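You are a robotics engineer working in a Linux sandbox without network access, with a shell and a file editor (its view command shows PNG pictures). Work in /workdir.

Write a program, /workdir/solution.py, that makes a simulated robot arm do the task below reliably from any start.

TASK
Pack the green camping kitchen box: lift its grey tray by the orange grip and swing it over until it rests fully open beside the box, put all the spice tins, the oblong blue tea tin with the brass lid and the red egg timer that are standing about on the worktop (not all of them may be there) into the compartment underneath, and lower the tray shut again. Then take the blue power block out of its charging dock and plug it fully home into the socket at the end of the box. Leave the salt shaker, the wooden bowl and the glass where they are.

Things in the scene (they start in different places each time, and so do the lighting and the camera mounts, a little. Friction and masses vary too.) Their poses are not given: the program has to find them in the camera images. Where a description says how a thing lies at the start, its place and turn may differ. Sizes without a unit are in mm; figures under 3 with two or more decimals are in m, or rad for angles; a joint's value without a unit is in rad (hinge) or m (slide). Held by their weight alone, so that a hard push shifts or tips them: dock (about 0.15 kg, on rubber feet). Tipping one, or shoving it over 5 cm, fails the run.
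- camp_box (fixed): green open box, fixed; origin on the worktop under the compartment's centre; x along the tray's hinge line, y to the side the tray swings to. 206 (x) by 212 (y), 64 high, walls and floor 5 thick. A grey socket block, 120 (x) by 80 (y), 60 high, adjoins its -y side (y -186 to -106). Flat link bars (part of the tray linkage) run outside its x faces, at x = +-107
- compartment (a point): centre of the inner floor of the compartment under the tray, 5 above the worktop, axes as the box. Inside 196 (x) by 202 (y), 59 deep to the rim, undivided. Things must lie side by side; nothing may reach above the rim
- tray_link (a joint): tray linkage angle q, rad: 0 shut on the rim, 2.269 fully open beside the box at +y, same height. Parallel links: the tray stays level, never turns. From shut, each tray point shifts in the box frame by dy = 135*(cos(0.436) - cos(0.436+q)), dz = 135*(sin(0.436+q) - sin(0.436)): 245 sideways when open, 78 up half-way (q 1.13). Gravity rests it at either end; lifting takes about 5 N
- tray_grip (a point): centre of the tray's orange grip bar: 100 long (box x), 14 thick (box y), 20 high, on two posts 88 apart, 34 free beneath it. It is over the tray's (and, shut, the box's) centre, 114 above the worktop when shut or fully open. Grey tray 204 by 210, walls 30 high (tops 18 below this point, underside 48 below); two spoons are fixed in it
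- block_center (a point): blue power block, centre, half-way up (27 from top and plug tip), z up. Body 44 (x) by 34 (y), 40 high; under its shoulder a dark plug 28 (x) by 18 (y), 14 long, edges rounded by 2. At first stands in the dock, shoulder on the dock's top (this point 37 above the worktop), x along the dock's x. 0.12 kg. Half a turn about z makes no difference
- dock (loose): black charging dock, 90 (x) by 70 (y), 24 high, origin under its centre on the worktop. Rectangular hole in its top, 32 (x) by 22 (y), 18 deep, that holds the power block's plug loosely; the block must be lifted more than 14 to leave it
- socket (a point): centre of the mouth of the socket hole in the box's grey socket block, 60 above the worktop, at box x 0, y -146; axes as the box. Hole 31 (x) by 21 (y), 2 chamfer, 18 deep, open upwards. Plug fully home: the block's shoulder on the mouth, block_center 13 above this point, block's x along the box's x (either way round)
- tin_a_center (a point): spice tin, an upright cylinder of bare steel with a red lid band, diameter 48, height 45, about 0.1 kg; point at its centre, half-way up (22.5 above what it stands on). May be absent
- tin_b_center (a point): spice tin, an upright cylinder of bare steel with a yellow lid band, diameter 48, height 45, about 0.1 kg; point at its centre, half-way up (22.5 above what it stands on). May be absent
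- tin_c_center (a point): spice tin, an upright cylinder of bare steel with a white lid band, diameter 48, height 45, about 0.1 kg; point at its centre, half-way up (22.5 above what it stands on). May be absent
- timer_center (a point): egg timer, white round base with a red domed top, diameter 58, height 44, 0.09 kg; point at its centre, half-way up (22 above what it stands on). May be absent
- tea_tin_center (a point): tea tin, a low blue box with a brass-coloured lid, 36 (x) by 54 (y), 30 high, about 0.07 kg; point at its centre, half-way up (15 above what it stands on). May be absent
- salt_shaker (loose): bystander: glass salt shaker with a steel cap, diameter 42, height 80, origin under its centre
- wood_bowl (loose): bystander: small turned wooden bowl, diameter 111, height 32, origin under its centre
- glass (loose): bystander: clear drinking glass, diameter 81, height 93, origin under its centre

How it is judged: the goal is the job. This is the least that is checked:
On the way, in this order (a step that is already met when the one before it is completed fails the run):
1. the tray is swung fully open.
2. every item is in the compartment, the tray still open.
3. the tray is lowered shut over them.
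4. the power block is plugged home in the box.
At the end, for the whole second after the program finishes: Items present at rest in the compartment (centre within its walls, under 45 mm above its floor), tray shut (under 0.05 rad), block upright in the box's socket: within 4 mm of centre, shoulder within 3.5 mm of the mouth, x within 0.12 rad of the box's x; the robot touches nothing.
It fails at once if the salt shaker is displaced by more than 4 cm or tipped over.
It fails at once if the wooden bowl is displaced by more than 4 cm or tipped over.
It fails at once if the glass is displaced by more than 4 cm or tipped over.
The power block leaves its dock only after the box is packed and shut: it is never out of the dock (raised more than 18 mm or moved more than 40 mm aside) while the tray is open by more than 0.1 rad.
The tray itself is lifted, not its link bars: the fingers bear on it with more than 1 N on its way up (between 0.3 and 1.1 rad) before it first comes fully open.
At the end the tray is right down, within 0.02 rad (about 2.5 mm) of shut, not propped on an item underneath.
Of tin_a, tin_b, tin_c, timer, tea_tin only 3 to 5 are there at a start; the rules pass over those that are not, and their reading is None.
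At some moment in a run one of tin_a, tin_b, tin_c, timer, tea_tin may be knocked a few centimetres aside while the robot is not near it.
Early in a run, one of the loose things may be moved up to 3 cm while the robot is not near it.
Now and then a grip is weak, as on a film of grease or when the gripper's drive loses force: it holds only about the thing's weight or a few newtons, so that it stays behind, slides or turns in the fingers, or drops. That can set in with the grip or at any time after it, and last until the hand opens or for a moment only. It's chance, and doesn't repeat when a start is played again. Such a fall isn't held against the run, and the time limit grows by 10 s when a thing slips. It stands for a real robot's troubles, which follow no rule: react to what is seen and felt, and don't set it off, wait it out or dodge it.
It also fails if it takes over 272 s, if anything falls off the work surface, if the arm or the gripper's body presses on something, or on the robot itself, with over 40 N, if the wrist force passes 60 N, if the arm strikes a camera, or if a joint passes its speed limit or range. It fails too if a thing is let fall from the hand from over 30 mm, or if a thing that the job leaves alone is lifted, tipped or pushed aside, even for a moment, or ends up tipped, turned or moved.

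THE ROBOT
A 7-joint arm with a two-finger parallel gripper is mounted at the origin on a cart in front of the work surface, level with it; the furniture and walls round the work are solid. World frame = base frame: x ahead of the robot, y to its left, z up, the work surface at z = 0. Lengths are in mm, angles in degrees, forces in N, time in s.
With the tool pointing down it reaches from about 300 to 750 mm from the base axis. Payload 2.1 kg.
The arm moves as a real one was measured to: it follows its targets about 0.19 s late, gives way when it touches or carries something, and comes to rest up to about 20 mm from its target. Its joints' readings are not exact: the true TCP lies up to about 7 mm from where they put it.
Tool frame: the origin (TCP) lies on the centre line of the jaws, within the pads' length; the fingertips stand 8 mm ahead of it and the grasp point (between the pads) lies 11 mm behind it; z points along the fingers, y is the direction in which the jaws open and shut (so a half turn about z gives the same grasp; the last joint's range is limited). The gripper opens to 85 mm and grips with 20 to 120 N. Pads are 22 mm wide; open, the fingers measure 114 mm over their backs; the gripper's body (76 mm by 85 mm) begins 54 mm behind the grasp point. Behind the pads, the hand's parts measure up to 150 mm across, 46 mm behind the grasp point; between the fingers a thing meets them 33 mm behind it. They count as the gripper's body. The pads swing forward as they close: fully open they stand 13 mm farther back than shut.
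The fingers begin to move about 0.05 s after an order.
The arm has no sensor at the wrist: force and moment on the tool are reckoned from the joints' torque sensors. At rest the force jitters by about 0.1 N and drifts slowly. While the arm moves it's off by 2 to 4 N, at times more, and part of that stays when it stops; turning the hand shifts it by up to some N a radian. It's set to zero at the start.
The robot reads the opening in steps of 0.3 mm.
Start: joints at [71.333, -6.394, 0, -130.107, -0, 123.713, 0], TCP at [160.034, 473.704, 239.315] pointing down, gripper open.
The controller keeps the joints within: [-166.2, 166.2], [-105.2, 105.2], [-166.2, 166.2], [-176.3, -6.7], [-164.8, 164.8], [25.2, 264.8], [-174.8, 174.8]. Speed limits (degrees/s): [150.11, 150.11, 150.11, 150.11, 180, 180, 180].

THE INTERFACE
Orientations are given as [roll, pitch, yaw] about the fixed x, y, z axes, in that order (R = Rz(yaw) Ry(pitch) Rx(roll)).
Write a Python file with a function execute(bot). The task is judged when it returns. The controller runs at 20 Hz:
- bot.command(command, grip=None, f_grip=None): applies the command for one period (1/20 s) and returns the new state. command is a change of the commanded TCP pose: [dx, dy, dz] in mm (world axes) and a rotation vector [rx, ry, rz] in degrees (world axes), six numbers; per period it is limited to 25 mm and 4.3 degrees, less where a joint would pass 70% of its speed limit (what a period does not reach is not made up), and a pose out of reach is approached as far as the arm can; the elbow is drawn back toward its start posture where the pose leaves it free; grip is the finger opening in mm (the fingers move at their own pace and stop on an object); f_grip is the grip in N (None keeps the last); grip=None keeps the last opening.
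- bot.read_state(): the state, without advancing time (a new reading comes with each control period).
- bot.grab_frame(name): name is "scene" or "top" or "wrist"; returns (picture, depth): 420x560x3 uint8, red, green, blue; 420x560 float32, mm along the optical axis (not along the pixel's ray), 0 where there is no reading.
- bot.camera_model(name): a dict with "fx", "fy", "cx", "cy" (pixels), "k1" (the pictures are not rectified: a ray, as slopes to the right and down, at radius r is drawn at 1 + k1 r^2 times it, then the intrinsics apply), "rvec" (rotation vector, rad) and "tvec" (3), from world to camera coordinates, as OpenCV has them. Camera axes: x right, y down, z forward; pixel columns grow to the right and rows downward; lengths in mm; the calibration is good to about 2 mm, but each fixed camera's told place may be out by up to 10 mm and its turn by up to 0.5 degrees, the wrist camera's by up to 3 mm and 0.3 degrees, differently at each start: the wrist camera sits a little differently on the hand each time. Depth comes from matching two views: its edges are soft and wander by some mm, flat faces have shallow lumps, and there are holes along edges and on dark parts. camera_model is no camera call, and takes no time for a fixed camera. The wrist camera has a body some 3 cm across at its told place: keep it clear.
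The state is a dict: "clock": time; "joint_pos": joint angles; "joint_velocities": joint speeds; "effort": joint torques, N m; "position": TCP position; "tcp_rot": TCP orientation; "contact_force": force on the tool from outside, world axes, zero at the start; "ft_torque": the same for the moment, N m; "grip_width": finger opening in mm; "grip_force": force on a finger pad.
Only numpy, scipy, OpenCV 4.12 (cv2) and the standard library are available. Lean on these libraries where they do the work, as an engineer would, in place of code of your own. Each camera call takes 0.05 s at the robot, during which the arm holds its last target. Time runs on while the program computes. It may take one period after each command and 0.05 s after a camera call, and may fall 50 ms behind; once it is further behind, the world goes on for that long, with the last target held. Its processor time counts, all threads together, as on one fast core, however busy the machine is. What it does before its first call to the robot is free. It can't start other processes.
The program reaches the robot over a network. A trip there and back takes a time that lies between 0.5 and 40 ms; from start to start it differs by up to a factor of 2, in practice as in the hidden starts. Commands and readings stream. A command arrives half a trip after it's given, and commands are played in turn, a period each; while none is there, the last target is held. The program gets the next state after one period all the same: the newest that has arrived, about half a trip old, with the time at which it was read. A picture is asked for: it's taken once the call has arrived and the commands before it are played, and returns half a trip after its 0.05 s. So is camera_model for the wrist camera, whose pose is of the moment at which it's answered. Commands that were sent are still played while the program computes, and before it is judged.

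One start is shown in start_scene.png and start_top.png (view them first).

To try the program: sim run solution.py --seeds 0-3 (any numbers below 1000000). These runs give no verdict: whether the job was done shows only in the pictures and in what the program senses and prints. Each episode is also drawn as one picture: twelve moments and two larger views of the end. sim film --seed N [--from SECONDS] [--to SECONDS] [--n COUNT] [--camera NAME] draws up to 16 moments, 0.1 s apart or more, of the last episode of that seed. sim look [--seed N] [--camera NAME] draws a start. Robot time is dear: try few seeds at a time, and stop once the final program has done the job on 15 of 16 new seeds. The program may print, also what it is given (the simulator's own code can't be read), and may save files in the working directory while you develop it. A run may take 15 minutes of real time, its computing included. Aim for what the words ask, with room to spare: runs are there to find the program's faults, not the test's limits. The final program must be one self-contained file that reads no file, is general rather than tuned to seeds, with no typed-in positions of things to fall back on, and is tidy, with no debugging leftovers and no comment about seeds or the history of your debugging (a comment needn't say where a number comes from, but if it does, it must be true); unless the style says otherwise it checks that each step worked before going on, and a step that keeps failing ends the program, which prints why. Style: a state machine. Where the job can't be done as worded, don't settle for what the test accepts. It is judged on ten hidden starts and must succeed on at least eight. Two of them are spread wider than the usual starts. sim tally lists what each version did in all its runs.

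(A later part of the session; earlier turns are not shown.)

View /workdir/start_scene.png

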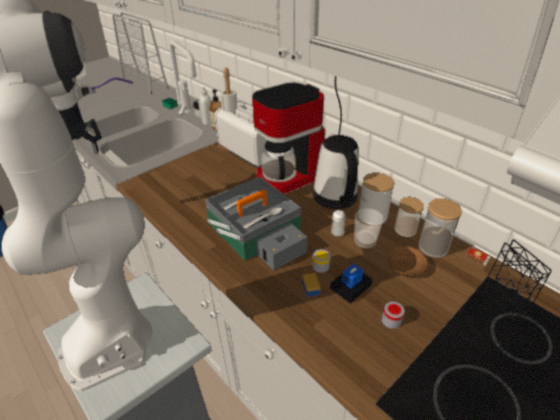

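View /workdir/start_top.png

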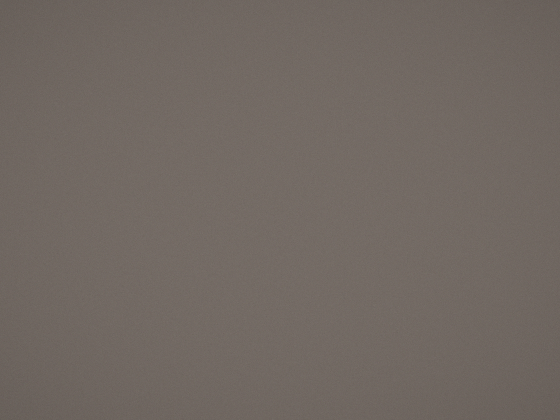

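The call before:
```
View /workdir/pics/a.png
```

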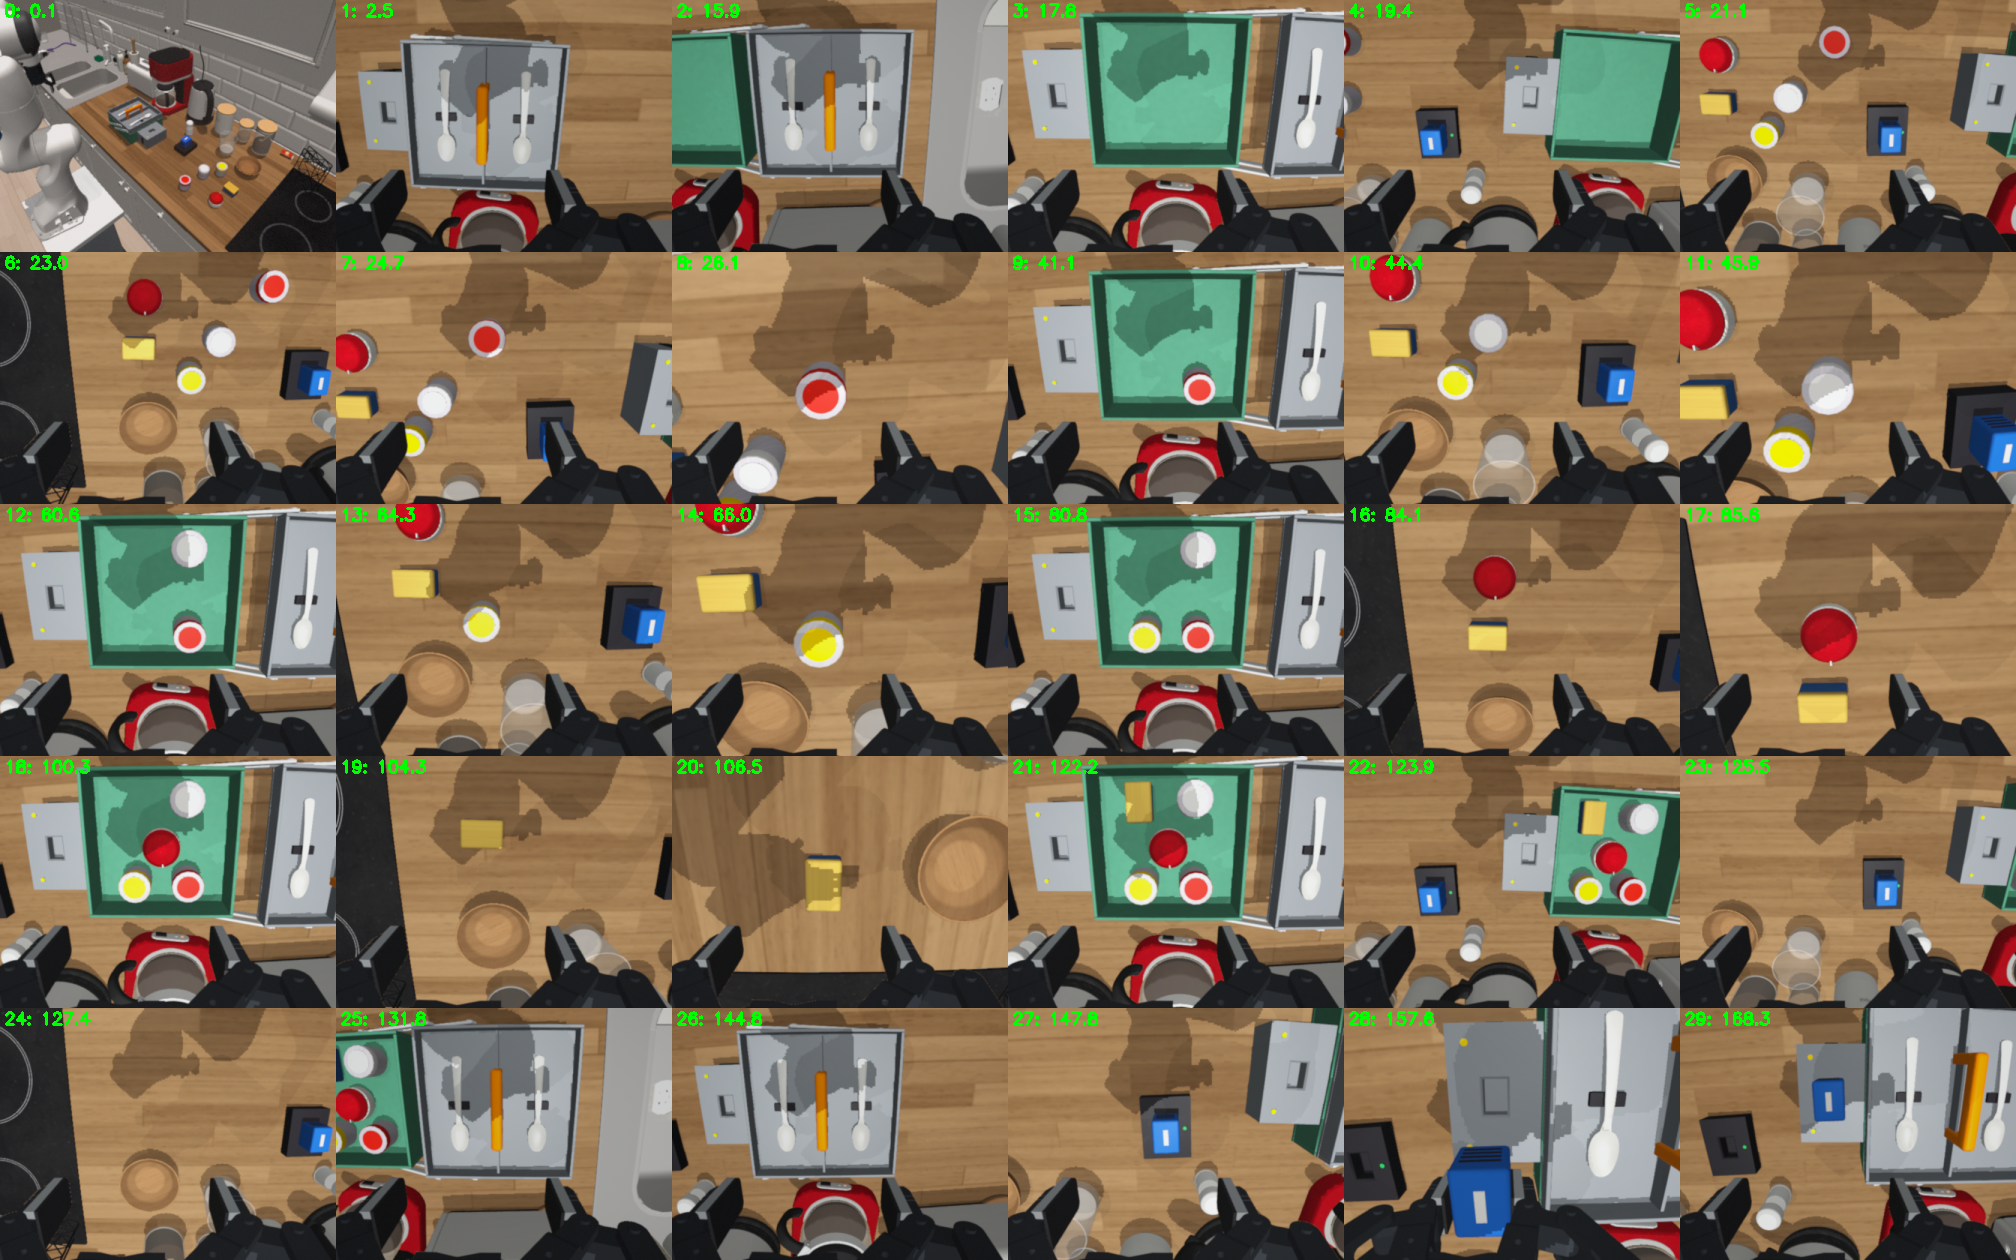

